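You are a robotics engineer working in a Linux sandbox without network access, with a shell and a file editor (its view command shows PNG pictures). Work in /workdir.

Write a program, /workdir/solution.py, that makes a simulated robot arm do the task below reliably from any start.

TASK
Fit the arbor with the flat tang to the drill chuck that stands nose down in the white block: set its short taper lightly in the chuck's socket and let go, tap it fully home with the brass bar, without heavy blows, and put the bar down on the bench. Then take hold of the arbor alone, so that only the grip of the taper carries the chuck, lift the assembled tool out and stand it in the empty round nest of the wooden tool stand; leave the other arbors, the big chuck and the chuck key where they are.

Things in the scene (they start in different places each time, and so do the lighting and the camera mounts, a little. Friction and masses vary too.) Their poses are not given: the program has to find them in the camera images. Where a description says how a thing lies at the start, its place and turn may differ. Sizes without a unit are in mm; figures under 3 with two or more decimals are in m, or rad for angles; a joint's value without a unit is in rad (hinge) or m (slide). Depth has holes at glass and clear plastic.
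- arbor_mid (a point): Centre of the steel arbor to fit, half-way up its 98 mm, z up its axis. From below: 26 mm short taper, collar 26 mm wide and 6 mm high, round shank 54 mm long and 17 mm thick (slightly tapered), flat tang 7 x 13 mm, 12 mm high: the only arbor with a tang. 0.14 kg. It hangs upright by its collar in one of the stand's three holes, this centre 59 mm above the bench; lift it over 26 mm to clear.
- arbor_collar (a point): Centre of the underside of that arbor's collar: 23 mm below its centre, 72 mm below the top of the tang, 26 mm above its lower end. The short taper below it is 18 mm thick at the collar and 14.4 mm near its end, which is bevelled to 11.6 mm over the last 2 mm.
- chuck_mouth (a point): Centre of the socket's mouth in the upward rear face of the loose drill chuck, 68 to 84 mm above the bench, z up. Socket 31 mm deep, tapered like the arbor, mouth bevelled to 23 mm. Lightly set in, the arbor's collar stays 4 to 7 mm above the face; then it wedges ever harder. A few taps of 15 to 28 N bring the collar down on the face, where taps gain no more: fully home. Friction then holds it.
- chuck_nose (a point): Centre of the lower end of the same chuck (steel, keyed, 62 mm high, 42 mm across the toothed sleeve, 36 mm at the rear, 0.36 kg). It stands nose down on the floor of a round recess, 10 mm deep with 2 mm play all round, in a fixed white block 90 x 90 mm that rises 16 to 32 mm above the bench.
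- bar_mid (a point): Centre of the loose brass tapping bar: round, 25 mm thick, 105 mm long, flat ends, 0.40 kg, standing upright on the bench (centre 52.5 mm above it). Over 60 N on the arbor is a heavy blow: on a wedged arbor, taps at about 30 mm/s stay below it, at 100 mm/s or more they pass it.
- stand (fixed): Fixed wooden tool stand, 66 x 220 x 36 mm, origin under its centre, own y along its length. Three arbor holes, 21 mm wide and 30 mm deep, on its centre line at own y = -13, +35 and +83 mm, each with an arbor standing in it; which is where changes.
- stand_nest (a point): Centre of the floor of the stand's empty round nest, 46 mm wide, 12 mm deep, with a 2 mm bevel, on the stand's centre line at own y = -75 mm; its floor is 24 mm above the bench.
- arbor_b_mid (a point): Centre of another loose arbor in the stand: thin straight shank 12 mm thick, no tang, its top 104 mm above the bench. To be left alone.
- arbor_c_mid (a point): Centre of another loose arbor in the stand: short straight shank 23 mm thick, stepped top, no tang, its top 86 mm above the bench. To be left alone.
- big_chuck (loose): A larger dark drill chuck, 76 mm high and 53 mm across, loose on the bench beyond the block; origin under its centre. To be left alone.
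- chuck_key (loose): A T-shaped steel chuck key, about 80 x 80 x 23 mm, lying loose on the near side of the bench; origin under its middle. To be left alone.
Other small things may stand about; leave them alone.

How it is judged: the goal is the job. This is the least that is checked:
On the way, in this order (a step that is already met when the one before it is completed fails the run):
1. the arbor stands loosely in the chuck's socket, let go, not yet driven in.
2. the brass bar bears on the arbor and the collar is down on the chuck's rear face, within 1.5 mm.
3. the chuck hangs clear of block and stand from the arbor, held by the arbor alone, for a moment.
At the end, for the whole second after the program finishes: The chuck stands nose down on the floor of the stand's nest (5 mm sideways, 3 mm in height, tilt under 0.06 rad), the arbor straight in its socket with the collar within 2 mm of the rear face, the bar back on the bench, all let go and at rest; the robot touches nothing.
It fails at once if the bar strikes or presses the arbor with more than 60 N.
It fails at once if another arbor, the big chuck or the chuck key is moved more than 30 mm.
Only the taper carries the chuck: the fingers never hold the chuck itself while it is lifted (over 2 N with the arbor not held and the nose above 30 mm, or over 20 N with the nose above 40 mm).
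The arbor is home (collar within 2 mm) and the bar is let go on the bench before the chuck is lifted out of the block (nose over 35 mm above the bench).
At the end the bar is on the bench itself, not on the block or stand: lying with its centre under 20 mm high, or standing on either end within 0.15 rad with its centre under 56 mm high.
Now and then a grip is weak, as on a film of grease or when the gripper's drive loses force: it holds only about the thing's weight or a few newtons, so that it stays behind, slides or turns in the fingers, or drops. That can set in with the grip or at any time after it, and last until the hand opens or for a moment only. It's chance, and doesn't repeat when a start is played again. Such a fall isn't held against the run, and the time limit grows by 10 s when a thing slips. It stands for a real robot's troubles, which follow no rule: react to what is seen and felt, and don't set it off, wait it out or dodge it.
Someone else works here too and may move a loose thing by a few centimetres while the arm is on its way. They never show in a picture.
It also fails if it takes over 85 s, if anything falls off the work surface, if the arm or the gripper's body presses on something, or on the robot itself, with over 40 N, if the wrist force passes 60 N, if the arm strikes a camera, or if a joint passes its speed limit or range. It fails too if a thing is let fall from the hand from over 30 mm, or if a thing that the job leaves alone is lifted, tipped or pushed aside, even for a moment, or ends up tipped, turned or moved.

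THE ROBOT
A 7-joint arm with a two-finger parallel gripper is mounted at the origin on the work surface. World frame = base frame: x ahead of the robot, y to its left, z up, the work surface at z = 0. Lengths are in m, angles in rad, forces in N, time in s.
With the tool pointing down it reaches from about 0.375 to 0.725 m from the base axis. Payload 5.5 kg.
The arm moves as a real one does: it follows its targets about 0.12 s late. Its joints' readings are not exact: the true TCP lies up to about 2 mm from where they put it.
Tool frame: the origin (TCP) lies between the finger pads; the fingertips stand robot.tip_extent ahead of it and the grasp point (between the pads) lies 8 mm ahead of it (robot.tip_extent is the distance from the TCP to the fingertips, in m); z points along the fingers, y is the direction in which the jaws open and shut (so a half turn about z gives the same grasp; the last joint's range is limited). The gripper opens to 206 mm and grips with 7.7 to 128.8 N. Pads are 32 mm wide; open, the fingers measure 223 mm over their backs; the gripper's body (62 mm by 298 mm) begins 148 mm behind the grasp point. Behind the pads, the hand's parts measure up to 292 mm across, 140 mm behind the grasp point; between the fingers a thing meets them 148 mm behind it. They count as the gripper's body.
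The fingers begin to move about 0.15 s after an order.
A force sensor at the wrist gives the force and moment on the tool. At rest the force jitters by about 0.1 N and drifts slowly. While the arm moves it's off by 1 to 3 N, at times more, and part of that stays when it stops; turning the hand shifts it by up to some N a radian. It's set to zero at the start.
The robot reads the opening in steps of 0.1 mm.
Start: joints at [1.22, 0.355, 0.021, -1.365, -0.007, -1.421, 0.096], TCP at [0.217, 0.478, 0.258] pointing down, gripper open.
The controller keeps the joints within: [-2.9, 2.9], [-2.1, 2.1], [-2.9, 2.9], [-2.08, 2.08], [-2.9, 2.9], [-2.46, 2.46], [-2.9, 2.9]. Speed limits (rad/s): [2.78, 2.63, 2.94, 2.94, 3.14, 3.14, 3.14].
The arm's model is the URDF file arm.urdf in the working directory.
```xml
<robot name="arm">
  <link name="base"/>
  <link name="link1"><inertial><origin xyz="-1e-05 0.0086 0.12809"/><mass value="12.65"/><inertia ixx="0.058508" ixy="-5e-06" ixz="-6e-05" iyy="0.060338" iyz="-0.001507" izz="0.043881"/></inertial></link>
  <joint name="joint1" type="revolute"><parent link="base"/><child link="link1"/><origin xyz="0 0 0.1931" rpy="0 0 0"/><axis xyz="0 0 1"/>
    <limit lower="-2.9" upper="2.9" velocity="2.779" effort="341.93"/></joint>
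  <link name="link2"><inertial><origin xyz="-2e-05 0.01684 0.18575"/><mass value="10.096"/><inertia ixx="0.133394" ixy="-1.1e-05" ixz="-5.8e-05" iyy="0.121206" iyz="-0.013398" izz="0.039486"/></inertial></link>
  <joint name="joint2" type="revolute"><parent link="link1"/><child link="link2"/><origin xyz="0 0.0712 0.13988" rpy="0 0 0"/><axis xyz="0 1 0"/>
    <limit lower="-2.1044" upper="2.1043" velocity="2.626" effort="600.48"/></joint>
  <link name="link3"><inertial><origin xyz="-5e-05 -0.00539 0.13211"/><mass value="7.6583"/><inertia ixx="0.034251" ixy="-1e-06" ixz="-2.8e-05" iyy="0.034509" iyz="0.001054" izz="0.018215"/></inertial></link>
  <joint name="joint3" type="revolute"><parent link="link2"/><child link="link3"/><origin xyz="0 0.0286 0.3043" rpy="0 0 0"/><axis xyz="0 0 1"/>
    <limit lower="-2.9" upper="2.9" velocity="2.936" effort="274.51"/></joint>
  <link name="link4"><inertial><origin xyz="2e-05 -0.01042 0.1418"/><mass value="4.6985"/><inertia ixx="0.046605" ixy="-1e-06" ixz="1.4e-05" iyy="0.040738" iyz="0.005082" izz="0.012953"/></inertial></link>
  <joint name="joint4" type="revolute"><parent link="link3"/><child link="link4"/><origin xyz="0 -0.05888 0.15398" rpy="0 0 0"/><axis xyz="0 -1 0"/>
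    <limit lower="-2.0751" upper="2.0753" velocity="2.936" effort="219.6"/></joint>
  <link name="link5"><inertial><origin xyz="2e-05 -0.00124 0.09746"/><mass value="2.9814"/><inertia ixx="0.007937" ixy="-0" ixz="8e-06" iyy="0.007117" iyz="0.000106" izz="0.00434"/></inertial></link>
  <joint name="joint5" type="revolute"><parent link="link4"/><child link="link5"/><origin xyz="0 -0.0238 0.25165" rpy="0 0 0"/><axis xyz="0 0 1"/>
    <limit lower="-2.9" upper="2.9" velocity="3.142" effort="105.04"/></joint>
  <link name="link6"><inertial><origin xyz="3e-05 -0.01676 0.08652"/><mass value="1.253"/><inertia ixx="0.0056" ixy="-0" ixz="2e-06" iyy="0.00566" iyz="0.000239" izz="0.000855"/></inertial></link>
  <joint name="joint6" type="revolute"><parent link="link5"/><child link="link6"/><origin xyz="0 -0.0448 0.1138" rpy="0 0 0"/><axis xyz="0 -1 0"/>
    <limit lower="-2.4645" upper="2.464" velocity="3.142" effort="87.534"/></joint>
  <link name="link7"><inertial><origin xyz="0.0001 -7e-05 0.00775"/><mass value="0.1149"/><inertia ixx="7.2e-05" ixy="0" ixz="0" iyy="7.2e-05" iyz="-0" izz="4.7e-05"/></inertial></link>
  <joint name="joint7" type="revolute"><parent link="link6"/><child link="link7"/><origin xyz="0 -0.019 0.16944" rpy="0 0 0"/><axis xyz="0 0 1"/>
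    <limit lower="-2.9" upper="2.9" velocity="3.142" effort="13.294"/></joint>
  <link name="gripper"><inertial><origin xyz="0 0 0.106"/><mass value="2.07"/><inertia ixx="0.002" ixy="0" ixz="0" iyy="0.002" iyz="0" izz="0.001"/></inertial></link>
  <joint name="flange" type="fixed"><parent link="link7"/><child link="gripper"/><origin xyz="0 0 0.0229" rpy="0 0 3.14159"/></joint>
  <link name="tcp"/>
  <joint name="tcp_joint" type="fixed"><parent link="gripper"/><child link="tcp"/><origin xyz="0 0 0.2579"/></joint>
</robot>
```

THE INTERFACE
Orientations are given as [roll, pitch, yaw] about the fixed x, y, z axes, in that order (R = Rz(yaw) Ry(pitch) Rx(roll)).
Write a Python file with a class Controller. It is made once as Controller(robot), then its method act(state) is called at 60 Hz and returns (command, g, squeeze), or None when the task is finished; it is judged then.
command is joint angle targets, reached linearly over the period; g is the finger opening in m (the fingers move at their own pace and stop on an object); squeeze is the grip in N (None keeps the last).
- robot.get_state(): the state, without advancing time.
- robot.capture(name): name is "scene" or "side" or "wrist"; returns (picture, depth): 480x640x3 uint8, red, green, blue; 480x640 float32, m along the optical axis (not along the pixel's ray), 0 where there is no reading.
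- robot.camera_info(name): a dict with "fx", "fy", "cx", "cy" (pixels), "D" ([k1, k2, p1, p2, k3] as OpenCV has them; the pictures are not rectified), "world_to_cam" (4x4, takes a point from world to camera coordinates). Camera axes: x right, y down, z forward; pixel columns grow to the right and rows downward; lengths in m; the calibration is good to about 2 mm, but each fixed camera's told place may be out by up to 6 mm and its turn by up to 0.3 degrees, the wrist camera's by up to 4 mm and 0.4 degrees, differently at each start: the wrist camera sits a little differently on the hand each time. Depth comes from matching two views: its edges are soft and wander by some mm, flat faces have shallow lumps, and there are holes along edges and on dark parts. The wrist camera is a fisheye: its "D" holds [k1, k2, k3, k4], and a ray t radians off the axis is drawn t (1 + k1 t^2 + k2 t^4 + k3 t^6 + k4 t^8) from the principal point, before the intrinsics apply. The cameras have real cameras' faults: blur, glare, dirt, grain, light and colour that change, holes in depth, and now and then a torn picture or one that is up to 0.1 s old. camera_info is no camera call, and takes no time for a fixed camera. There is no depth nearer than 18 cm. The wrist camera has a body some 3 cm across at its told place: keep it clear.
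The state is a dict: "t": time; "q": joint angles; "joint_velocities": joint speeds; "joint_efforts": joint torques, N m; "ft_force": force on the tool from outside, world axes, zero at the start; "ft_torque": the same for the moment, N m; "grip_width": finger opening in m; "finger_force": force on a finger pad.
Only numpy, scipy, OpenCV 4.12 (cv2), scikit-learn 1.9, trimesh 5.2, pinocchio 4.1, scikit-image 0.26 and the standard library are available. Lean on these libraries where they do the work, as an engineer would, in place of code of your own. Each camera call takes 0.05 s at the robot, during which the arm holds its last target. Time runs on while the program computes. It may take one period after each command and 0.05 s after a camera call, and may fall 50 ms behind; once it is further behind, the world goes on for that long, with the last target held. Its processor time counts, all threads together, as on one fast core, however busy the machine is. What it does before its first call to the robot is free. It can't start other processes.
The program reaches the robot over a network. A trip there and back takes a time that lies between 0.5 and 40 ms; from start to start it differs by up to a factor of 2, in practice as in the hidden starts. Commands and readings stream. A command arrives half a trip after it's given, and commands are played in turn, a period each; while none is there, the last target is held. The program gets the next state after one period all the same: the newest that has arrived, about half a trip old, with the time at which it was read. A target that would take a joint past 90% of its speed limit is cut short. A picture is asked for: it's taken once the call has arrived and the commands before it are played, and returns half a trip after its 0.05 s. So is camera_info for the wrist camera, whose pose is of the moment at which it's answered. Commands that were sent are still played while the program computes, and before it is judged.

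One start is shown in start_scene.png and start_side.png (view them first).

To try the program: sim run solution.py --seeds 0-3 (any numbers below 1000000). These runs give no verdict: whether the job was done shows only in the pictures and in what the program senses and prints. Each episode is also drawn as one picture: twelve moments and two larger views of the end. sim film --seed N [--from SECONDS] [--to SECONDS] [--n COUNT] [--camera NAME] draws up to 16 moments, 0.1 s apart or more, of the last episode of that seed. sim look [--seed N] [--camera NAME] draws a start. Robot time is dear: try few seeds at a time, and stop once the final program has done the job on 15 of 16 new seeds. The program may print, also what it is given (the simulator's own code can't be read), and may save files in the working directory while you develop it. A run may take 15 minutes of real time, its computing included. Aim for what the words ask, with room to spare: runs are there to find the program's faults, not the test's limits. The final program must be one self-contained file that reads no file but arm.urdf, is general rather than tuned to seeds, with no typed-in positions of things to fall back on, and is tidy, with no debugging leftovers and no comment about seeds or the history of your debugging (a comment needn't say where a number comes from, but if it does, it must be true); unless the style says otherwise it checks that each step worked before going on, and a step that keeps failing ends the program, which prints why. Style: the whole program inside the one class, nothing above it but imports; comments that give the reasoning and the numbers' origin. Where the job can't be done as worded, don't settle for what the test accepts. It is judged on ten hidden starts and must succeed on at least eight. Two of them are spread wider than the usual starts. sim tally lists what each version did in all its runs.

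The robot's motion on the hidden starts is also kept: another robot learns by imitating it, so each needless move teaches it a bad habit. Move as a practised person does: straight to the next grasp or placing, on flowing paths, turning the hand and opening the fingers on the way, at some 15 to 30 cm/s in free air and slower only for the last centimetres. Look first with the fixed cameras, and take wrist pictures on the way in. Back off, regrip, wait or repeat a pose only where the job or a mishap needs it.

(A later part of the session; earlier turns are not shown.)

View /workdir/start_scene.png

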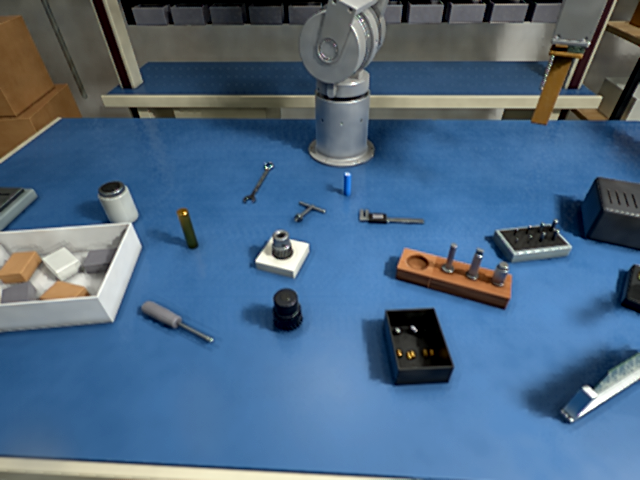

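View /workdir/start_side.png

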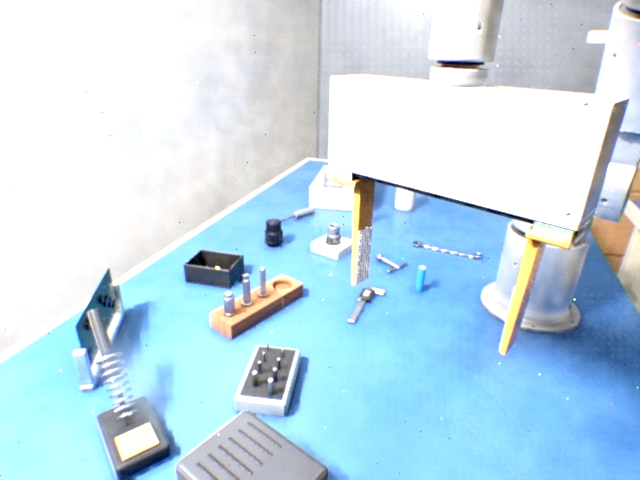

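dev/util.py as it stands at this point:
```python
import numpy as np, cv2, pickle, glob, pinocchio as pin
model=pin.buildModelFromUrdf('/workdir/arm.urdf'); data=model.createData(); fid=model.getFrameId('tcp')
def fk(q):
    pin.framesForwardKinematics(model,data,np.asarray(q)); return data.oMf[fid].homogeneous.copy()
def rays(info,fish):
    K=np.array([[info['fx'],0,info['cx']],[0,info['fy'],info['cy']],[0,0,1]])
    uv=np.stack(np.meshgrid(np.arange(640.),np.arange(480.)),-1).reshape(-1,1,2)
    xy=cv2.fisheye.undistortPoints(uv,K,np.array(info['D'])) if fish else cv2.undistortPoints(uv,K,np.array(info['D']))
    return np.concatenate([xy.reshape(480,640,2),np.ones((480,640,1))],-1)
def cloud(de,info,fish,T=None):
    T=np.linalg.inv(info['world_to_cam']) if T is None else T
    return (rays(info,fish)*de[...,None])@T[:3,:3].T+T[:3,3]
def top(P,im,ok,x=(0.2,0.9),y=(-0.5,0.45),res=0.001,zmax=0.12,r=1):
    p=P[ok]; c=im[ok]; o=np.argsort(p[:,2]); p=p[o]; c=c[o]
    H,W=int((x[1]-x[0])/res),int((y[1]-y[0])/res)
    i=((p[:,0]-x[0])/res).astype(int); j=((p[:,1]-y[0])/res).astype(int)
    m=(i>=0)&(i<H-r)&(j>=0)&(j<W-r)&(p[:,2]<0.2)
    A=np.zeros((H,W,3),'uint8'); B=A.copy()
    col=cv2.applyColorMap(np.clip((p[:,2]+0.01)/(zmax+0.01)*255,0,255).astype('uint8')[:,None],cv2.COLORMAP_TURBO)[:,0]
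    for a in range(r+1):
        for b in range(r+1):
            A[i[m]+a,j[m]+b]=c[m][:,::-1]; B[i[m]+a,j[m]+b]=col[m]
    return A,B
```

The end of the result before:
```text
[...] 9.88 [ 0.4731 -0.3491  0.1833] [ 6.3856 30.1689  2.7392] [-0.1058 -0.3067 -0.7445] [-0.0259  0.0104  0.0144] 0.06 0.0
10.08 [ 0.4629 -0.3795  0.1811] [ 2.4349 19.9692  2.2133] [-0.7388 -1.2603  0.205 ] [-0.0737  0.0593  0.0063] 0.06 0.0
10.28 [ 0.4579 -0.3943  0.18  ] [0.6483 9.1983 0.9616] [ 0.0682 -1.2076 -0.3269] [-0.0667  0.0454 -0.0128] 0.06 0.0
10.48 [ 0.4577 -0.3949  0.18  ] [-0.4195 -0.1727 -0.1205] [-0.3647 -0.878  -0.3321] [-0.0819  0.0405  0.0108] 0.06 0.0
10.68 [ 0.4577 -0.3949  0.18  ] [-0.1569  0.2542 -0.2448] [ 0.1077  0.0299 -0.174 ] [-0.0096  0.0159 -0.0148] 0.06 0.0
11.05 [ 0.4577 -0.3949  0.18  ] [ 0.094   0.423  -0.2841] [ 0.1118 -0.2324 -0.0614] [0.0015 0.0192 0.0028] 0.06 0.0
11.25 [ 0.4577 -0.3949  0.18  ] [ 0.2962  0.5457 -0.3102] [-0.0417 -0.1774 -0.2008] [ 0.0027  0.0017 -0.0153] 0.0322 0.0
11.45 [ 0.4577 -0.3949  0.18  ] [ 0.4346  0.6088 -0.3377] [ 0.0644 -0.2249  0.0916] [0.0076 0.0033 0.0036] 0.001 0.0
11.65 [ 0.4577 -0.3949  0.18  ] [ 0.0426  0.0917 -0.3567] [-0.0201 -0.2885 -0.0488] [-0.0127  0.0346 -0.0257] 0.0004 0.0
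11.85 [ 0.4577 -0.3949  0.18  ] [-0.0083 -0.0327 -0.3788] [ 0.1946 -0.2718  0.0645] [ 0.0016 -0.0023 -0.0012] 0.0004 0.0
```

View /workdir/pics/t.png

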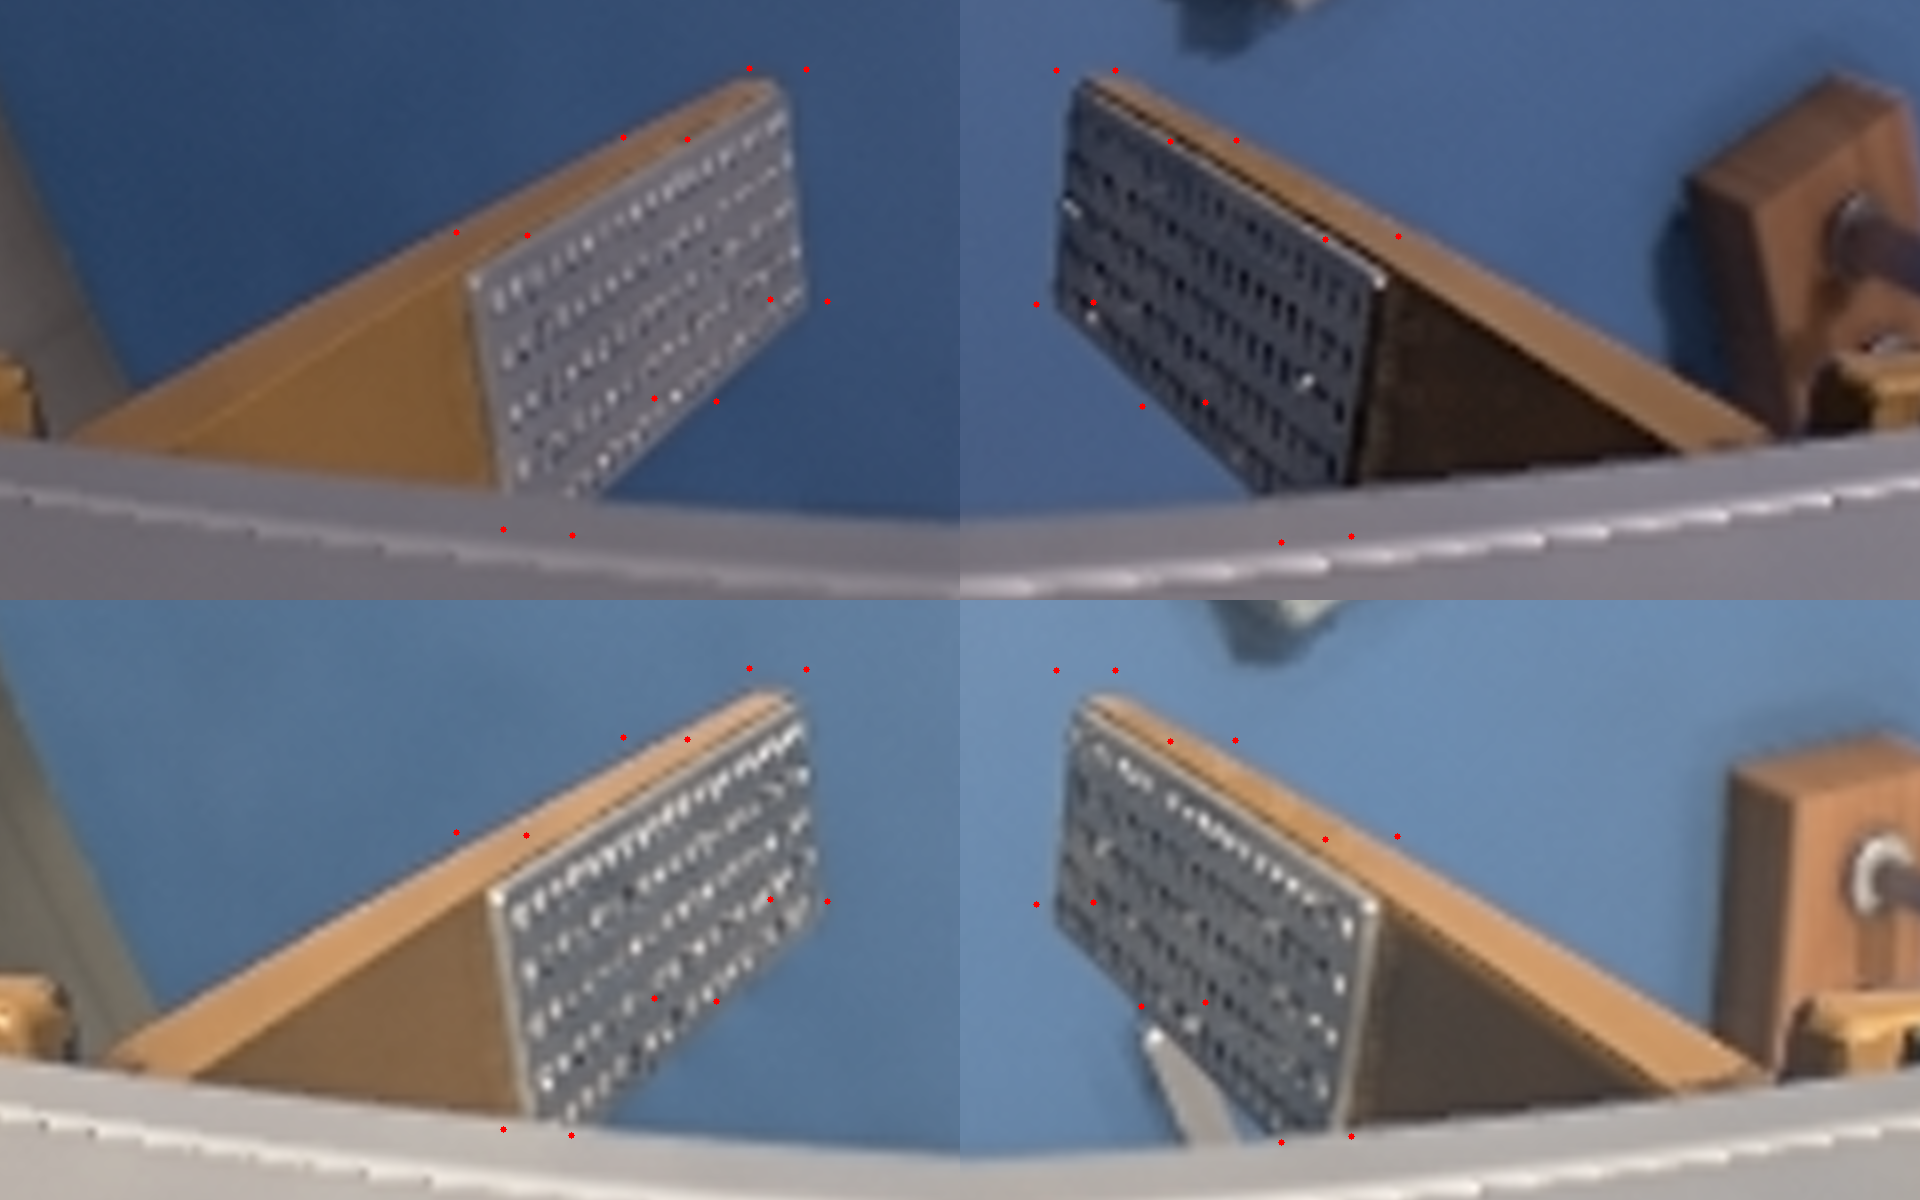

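```bash
cd /workdir; cat > dev/a.py <<'E'
import sys; sys.path.insert(0,'dev')
from util import *
np.set_printoptions(precision=1,suppress=True,linewidth=200)
rows=[]
def proj(P,info,Tc):
    c=(P-Tc[:3,3])@Tc[:3,:3]; r=np.hypot(c[:,0],c[:,1]); t=np.arctan2(r,c[:,2]); D=info['D']
    s=t*(1+D[0]*t**2+D[1]*t**4+D[2]*t**6+D[3]*t**8)/r
    return np.c_[c[:,0]*s*info['fx']+info['cx'],c[:,1]*s*info['fy']+info['cy']]
for f in sorted(glob.glob('data/p1*')):
    d=pickle.load(open(f,'rb')); row=[]
    X=np.linalg.inv(fk(d['st0']['q']))@np.linalg.inv(d['info']['wrist']['world_to_cam'])
    pics={p['tag']:p for p in d['pics'] if p['n']=='wrist'}
    for tag,pt in (('chk130',d['o']['chuck']-[0,0,.02]),('bar180',d['o']['chuck']-[0,0,.02]),('chk130',np.r_[d['o']['c']+d['o']['ax']*0.035,0.06]),('arb140',np.r_[d['o']['c']+d['o']['ax']*0.06,0.06])):
        p=pics[tag]; u=proj(pt[None],d['info']['wrist'],fk(p['b']['q'])@X)[0].astype(int)
        h=31 if len(row)<2 else 45
        row.append(cv2.resize(p['im'][u[1]-h:u[1]+h,u[0]-h:u[0]+h,::-1],(496,496),interpolation=cv2.INTER_CUBIC))
    rows.append(np.hstack(row))
    p=pics['chk130'];P=cloud(p['de'],d['info']['wrist'],True,fk(p['b']['q'])@X)[p['de']>0]
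    c=d['o']['chuck'][:2]
    for _ in range(3):
        m=(np.linalg.norm(P[:,:2]-c,axis=1)<0.03)&(P[:,2]>0.06)&(P[:,2]<0.1); c=P[m,:2].mean(0)
    r=np.linalg.norm(P[:,:2]-c,axis=1); print((c-d['o']['chuck'][:2])*1000)
    print(np.array([np.median(P[(abs(r-x/1000)<0.001)&(P[:,2]<0.1),2])*1000 for x in range(1,44,2)]))
cv2.imwrite('pics/t.png',np.vstack(rows))
np.set_printoptions(precision=2,suppress=True,linewidth=200)
for s in d['st'][176:250]: print(round(s['t'],3),s['cmd']*1000,(s['p']-s['cmd'])*1000,s['ft_force'])
E
python3 dev/a.py
```

View /workdir/pics/t.png

```text
Traceback (most recent call last):
  File "/workdir/dev/a.py", line 16, in <module>
    row.append(cv2.resize(p['im'][u[1]-h:u[1]+h,u[0]-h:u[0]+h,::-1],(496,496),interpolation=cv2.INTER_CUBIC))
               ~~~~~~~~~~^^^^^^^^^^^^^^^^^^^^^^^^^^^^^^^^^^^^^^^^^^^^^^^^^^^^^^^^^^^^^^^^^^^^^^^^^^^^^^^^^^^
cv2.error: OpenCV(4.12.0) /io/opencv/modules/imgproc/src/resize.cpp:4208: error: (-215:Assertion failed) !ssize.empty() in function 'resize'
```

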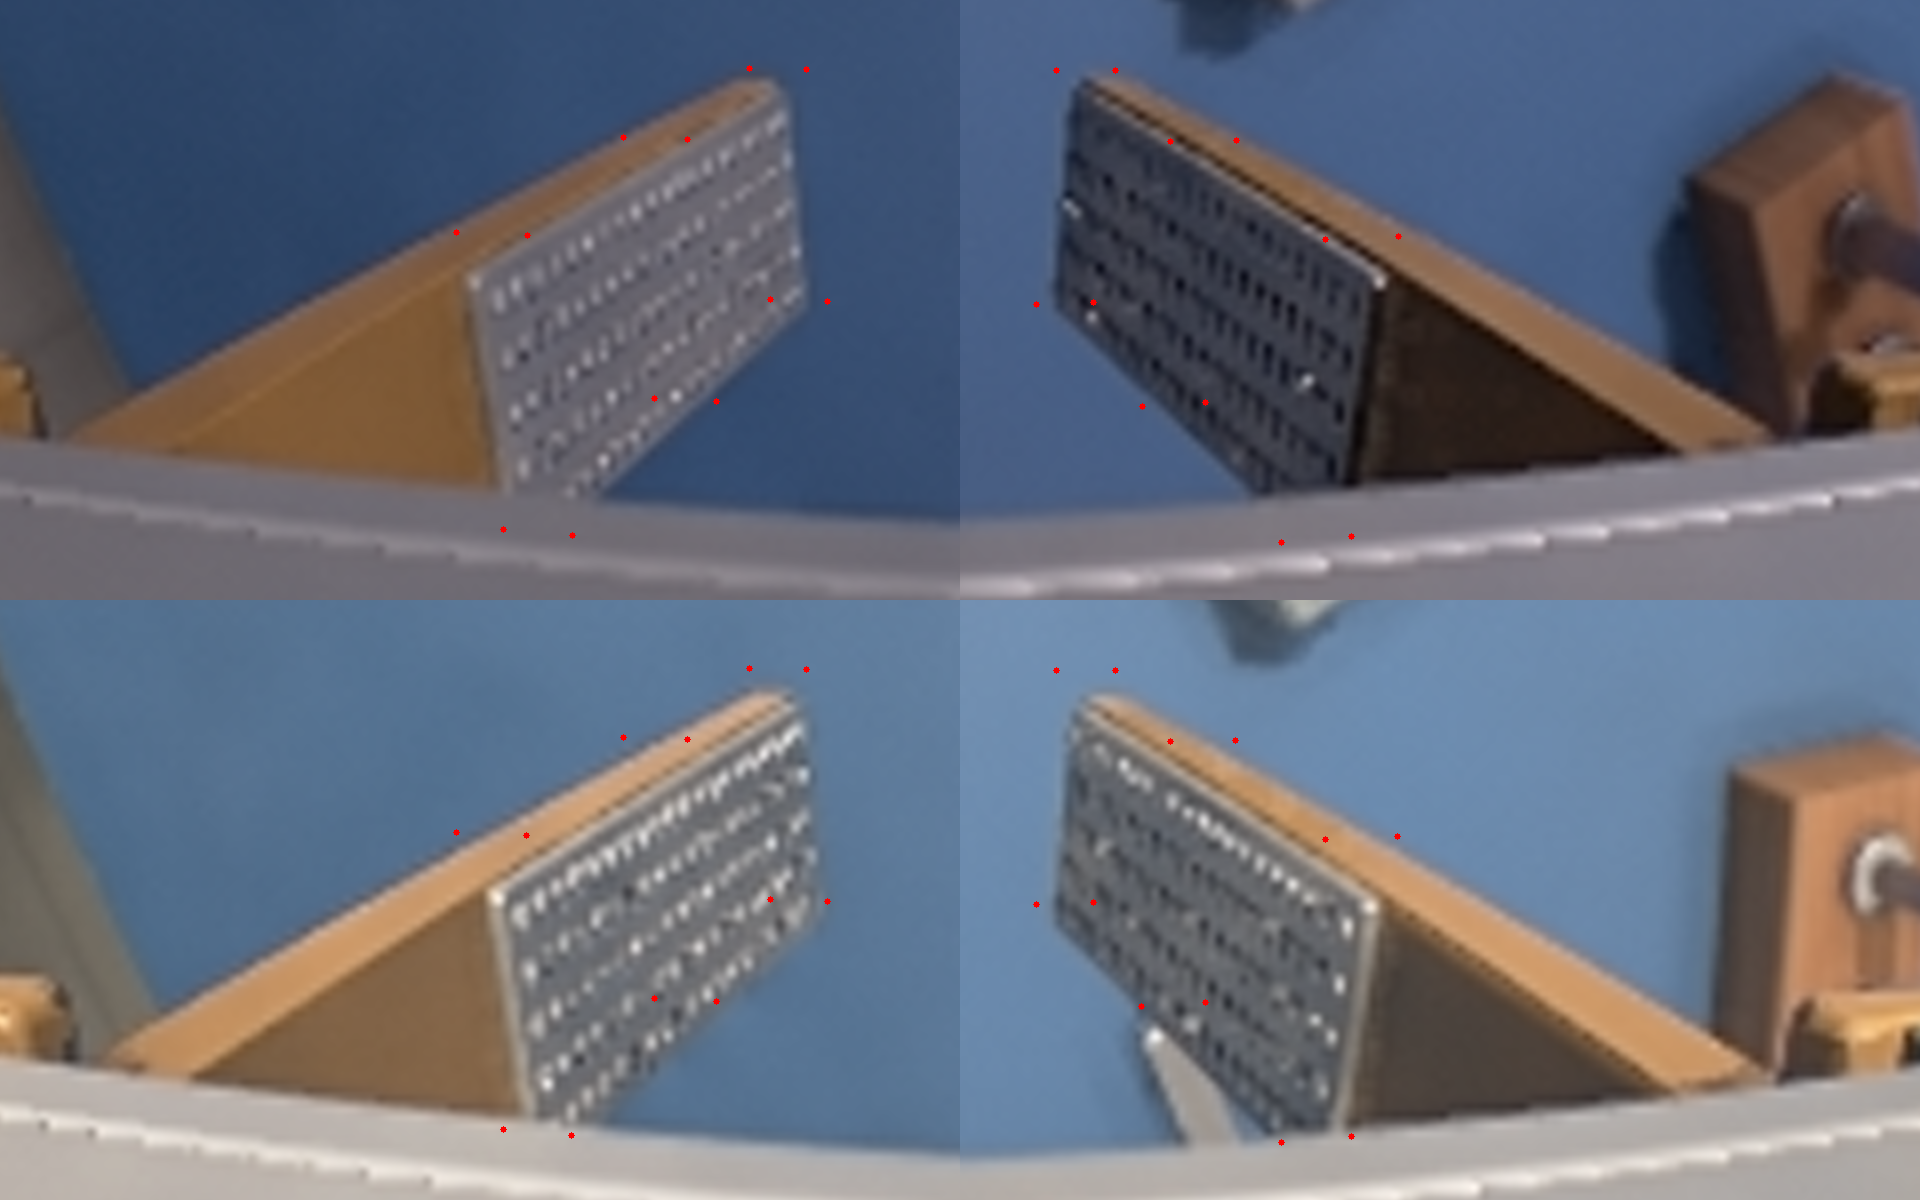

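```bash
cd /workdir; sed -i "s/np.r_\[d\['o'\]\['c'\]+d\['o'\]\['ax'\]\*0.035,0.06\]/d['o']['chuck']/; s/row.append(cv2.resize(p\['im'\]/u=np.clip(u,h,[640-h,480-h]); row.append(cv2.resize(p['im']/; s/('chk130',d\['o'\]\['chuck'\]),/('chk200',d['o']['chuck']),/" dev/a.py; python3 dev/a.py
```

View /workdir/pics/t.png

```text
[-4.9 -0.3]
[55.7 54.3 54.7 58.5 71.8 76.8 77.3 76.2 66.  48.6 28.  25.3 25.8 25.6 25.5 25.5 25.6 25.7 25.6 25.6 25.6 25.3]
[-1.9 -6.3]
[49.8 49.1 49.5 55.7 66.  71.5 72.1 71.2 63.2 48.4 31.8 20.  20.3 20.4 20.5 20.5 20.5 20.5 20.5 20.4 20.4 20.2]
3.408 [576.28 175.1  200.  ] [-0.18  0.1  -0.08] [0.2  0.26 0.44]
3.425 [576.28 175.1  200.  ] [-0.22  0.1  -0.09] [ 0.1  -0.15 -0.09]
3.442 [576.28 175.1  200.  ] [-0.25  0.1  -0.08] [ 0.22 -0.19  0.24]
3.458 [576.28 175.1  200.  ] [-0.27  0.11 -0.08] [0.21 0.04 0.23]
3.475 [576.28 175.1  200.  ] [-0.29  0.13 -0.09] [ 0.05 -0.11  0.02]
3.492 [576.28 175.1  200.  ] [-0.3   0.13 -0.09] [ 0.13 -0.22  0.18]
3.508 [576.28 175.1  200.  ] [-0.33  0.13 -0.09] [ 0.31 -0.06  0.28]
3.525 [576.28 175.1  200.  ] [-0.33  0.14 -0.09] [ 0.26 -0.16  0.04]
3.542 [576.28 175.1  200.  ] [-0.33  0.13 -0.09] [ 0.34 -0.2   0.16]
3.558 [576.28 175.1  200.  ] [-0.35  0.12 -0.09] [ 0.25 -0.19  0.05]
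3.575 [576.28 175.1  200.  ] [-0.35  0.12 -0.09] [ 0.27 -0.12  0.18]
3.592 [576.28 175.1  200.  ] [-0.36  0.13 -0.09] [ 0.29 -0.29  0.14]
3.608 [576.28 175.1  200.  ] [-0.36  0.13 -0.09] [ 0.17 -0.23  0.21]
3.625 [576.28 175.1  200.  ] [-0.37  0.12 -0.1 ] [ 0.27 -0.31  0.17]
3.642 [576.28 175.1  200.  ] [-0.38  0.12 -0.09] [ 0.26 -0.22  0.27]
3.658 [576.28 175.1  200.  ] [-0.38  0.12 -0.1 ] [ 0.22 -0.2   0.12]
3.675 [576.28 175.1  200.  ] [-0.38  0.12 -0.09] [ 0.17 -0.29  0.2 ]
3.692 [576.28 175.1  200.  ] [-0.39  0.11 -0.09] [ 0.25 -0.2   0.2 ]
3.708 [576.28 175.1  199.6 ] [-0.39  0.12  0.3 ] [ 0.21 -0.14  0.22]
3.808 [576.28 175.1  198.47] [-0.41  0.1   1.44] [ 0.17 -0.15  0.13]
3.825 [576.28 175.1  196.68] [-0.39  0.11  3.24] [ 0.14 -0.19  0.13]
3.842 [576.28 175.1  194.3 ] [-0.38  0.13  5.64] [ 0.03 -0.13  0.37]
3.858 [576.28 175.1  191.42] [-0.34  0.14  8.55] [ 0.23 -0.3   0.44]
3.875 [576.28 175.1  188.1 ] [-0.3   0.15 11.89] [ 0.27 -0.    0.49]
3.892 [576.28 175.1  184.44] [-0.3   0.15 15.55] [ 0.4  -0.06  0.41]
3.908 [576.28 175.1  180.51] [-0.3   0.16 19.47] [ 0.05 -0.16  0.5 ]
3.925 [576.28 175.1  176.38] [-0.3   0.14 23.54] [0.48 0.1  1.28]
3.942 [576.28 175.1  172.14] [-0.27  0.15 27.59] [-0.86 -0.43  2.19]
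3.958 [576.28 175.1  167.86] [ 0.06  0.28 31.42] [-1.34 -0.7   2.85]
3.975 [576.28 175.1  163.62] [ 0.74  0.55 34.86] [-1.38 -0.06  3.41]
3.992 [576.28 175.1  159.49] [ 1.72  0.92 37.74] [0.09 0.67 3.73]
4.008 [576.28 175.1  155.56] [ 2.8   1.35 39.96] [1.35 1.14 3.06]
4.025 [576.28 175.1  151.9 ] [ 3.83  1.76 41.41] [ 1.92 -0.06  3.03]
4.042 [576.28 175.1  148.58] [ 4.69  2.09 42.02] [3.5  0.11 2.67]
4.058 [576.28 175.1  145.7 ] [ 5.32  2.24 41.76] [3.14 1.03 1.26]
4.075 [576.28 175.1  143.32] [ 5.68  2.21 40.6 ] [ 3.21 -0.06  1.75]
4.092 [576.28 175.1  141.53] [ 5.75  2.03 38.5 ] [ 2.38 -0.27  1.16]
4.108 [576.28 175.1  140.4 ] [ 5.56  1.69 35.51] [0.54 0.15 1.52]
4.125 [576.28 175.1  140.  ] [ 5.15  1.22 31.61] [-0.34 -0.1   0.98]
4.142 [576.28 175.1  140.  ] [ 4.55  0.65 27.24] [-0.52  0.54  0.04]
4.158 [576.28 175.1  140.  ] [ 3.79  0.   22.89] [-2.1   0.89 -0.04]
4.175 [576.28 175.1  140.  ] [ 2.91 -0.68 18.69] [-2.83  0.61 -1.38]
4.192 [576.28 175.1  140.  ] [ 1.94 -1.36 14.7 ] [-0.2   0.74 -1.56]
4.208 [576.28 175.1  140.  ] [ 0.92 -2.02 11.04] [-0.19  0.21 -2.8 ]
4.225 [576.28 175.1  140.  ] [-0.13 -2.6   7.78] [-0.3  -0.37 -3.57]
4.242 [576.28 175.1  140.  ] [-1.14 -3.04  4.99] [-0.35 -1.25 -3.9 ]
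4.258 [576.28 175.1  140.  ] [-2.02 -3.35  2.69] [ 0.83 -0.7  -3.75]
4.275 [576.28 175.1  140.  ] [-2.72 -3.51  0.89] [-0.63 -0.44 -3.25]
4.292 [576.28 175.1  140.  ] [-3.15 -3.52 -0.4 ] [-0.87 -0.23 -3.85]
4.308 [576.28 175.1  140.  ] [-3.31 -3.43 -1.25] [-1.02 -0.7  -3.17]
4.325 [576.28 175.1  140.  ] [-3.18 -3.23 -1.69] [-0.56 -0.72 -2.95]
4.342 [576.28 175.1  140.  ] [-2.82 -2.97 -1.79] [ 0.67  0.04 -1.38]
4.358 [576.28 175.1  140.  ] [-2.41 -2.7  -1.74] [-0.61 -0.25  0.39]
4.375 [576.28 175.1  140.  ] [-2.06 -2.49 -1.73] [ 0.01  0.04 -0.13]
4.392 [576.28 175.1  140.  ] [-1.74 -2.29 -1.69] [-0.44 -0.4  -0.42]
4.408 [576.28 175.1  140.  ] [-1.45 -2.11 -1.63] [ 0.18 -0.    0.39]
4.425 [576.28 175.1  140.  ] [-1.21 -1.93 -1.59] [-0.09 -0.05 -0.22]
4.442 [576.28 175.1  140.  ] [-1.01 -1.78 -1.55] [0.41 0.01 0.22]
4.458 [576.28 175.1  140.  ] [-0.86 -1.63 -1.51] [0.18 0.45 0.46]
4.475 [576.28 175.1  140.  ] [-0.73 -1.49 -1.48] [-0.09  0.41  0.46]
4.492 [576.28 175.1  140.  ] [-0.63 -1.34 -1.46] [-0.03  0.45  0.49]
4.508 [576.28 175.1  140.  ] [-0.56 -1.21 -1.45] [-0.23  0.34  0.47]
4.525 [576.28 175.1  140.  ] [-0.51 -1.09 -1.46] [-0.27  0.16  0.4 ]
4.542 [576.28 175.1  140.4 ] [-0.47 -0.97 -1.85] [-0.2  -0.02  0.25]
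4.642 [576.28 175.1  141.53] [-0.24 -0.52 -3.  ] [ 0.2  -0.04  0.47]
4.658 [576.28 175.1  143.32] [-0.22 -0.48 -4.79] [ 0.08 -0.    0.09]
4.675 [576.28 175.1  145.7 ] [-0.18 -0.42 -7.12] [ 0.16 -0.07  0.34]
4.692 [576.28 175.1  148.58] [-0.13 -0.37 -9.95] [ 0.23 -0.19  0.37]
4.708 [576.28 175.1  151.9 ] [ -0.13  -0.33 -13.18] [ 0.16 -0.29  0.3 ]
4.725 [576.28 175.1  155.56] [ -0.09  -0.3  -16.72] [ 0.33 -0.07 -0.12]
4.742 [576.28 175.1  159.49] [ -0.03  -0.26 -20.47] [-0.07 -0.31 -0.61]
4.758 [576.28 175.1  163.62] [  0.14  -0.2  -24.28] [-0.38 -0.36 -1.46]
4.775 [576.28 175.1  167.86] [  0.43  -0.08 -27.98] [ 1.71  0.15 -2.57]
4.792 [576.28 175.1  172.14] [  0.54  -0.03 -31.42] [ 2.25  1.14 -3.09]
```

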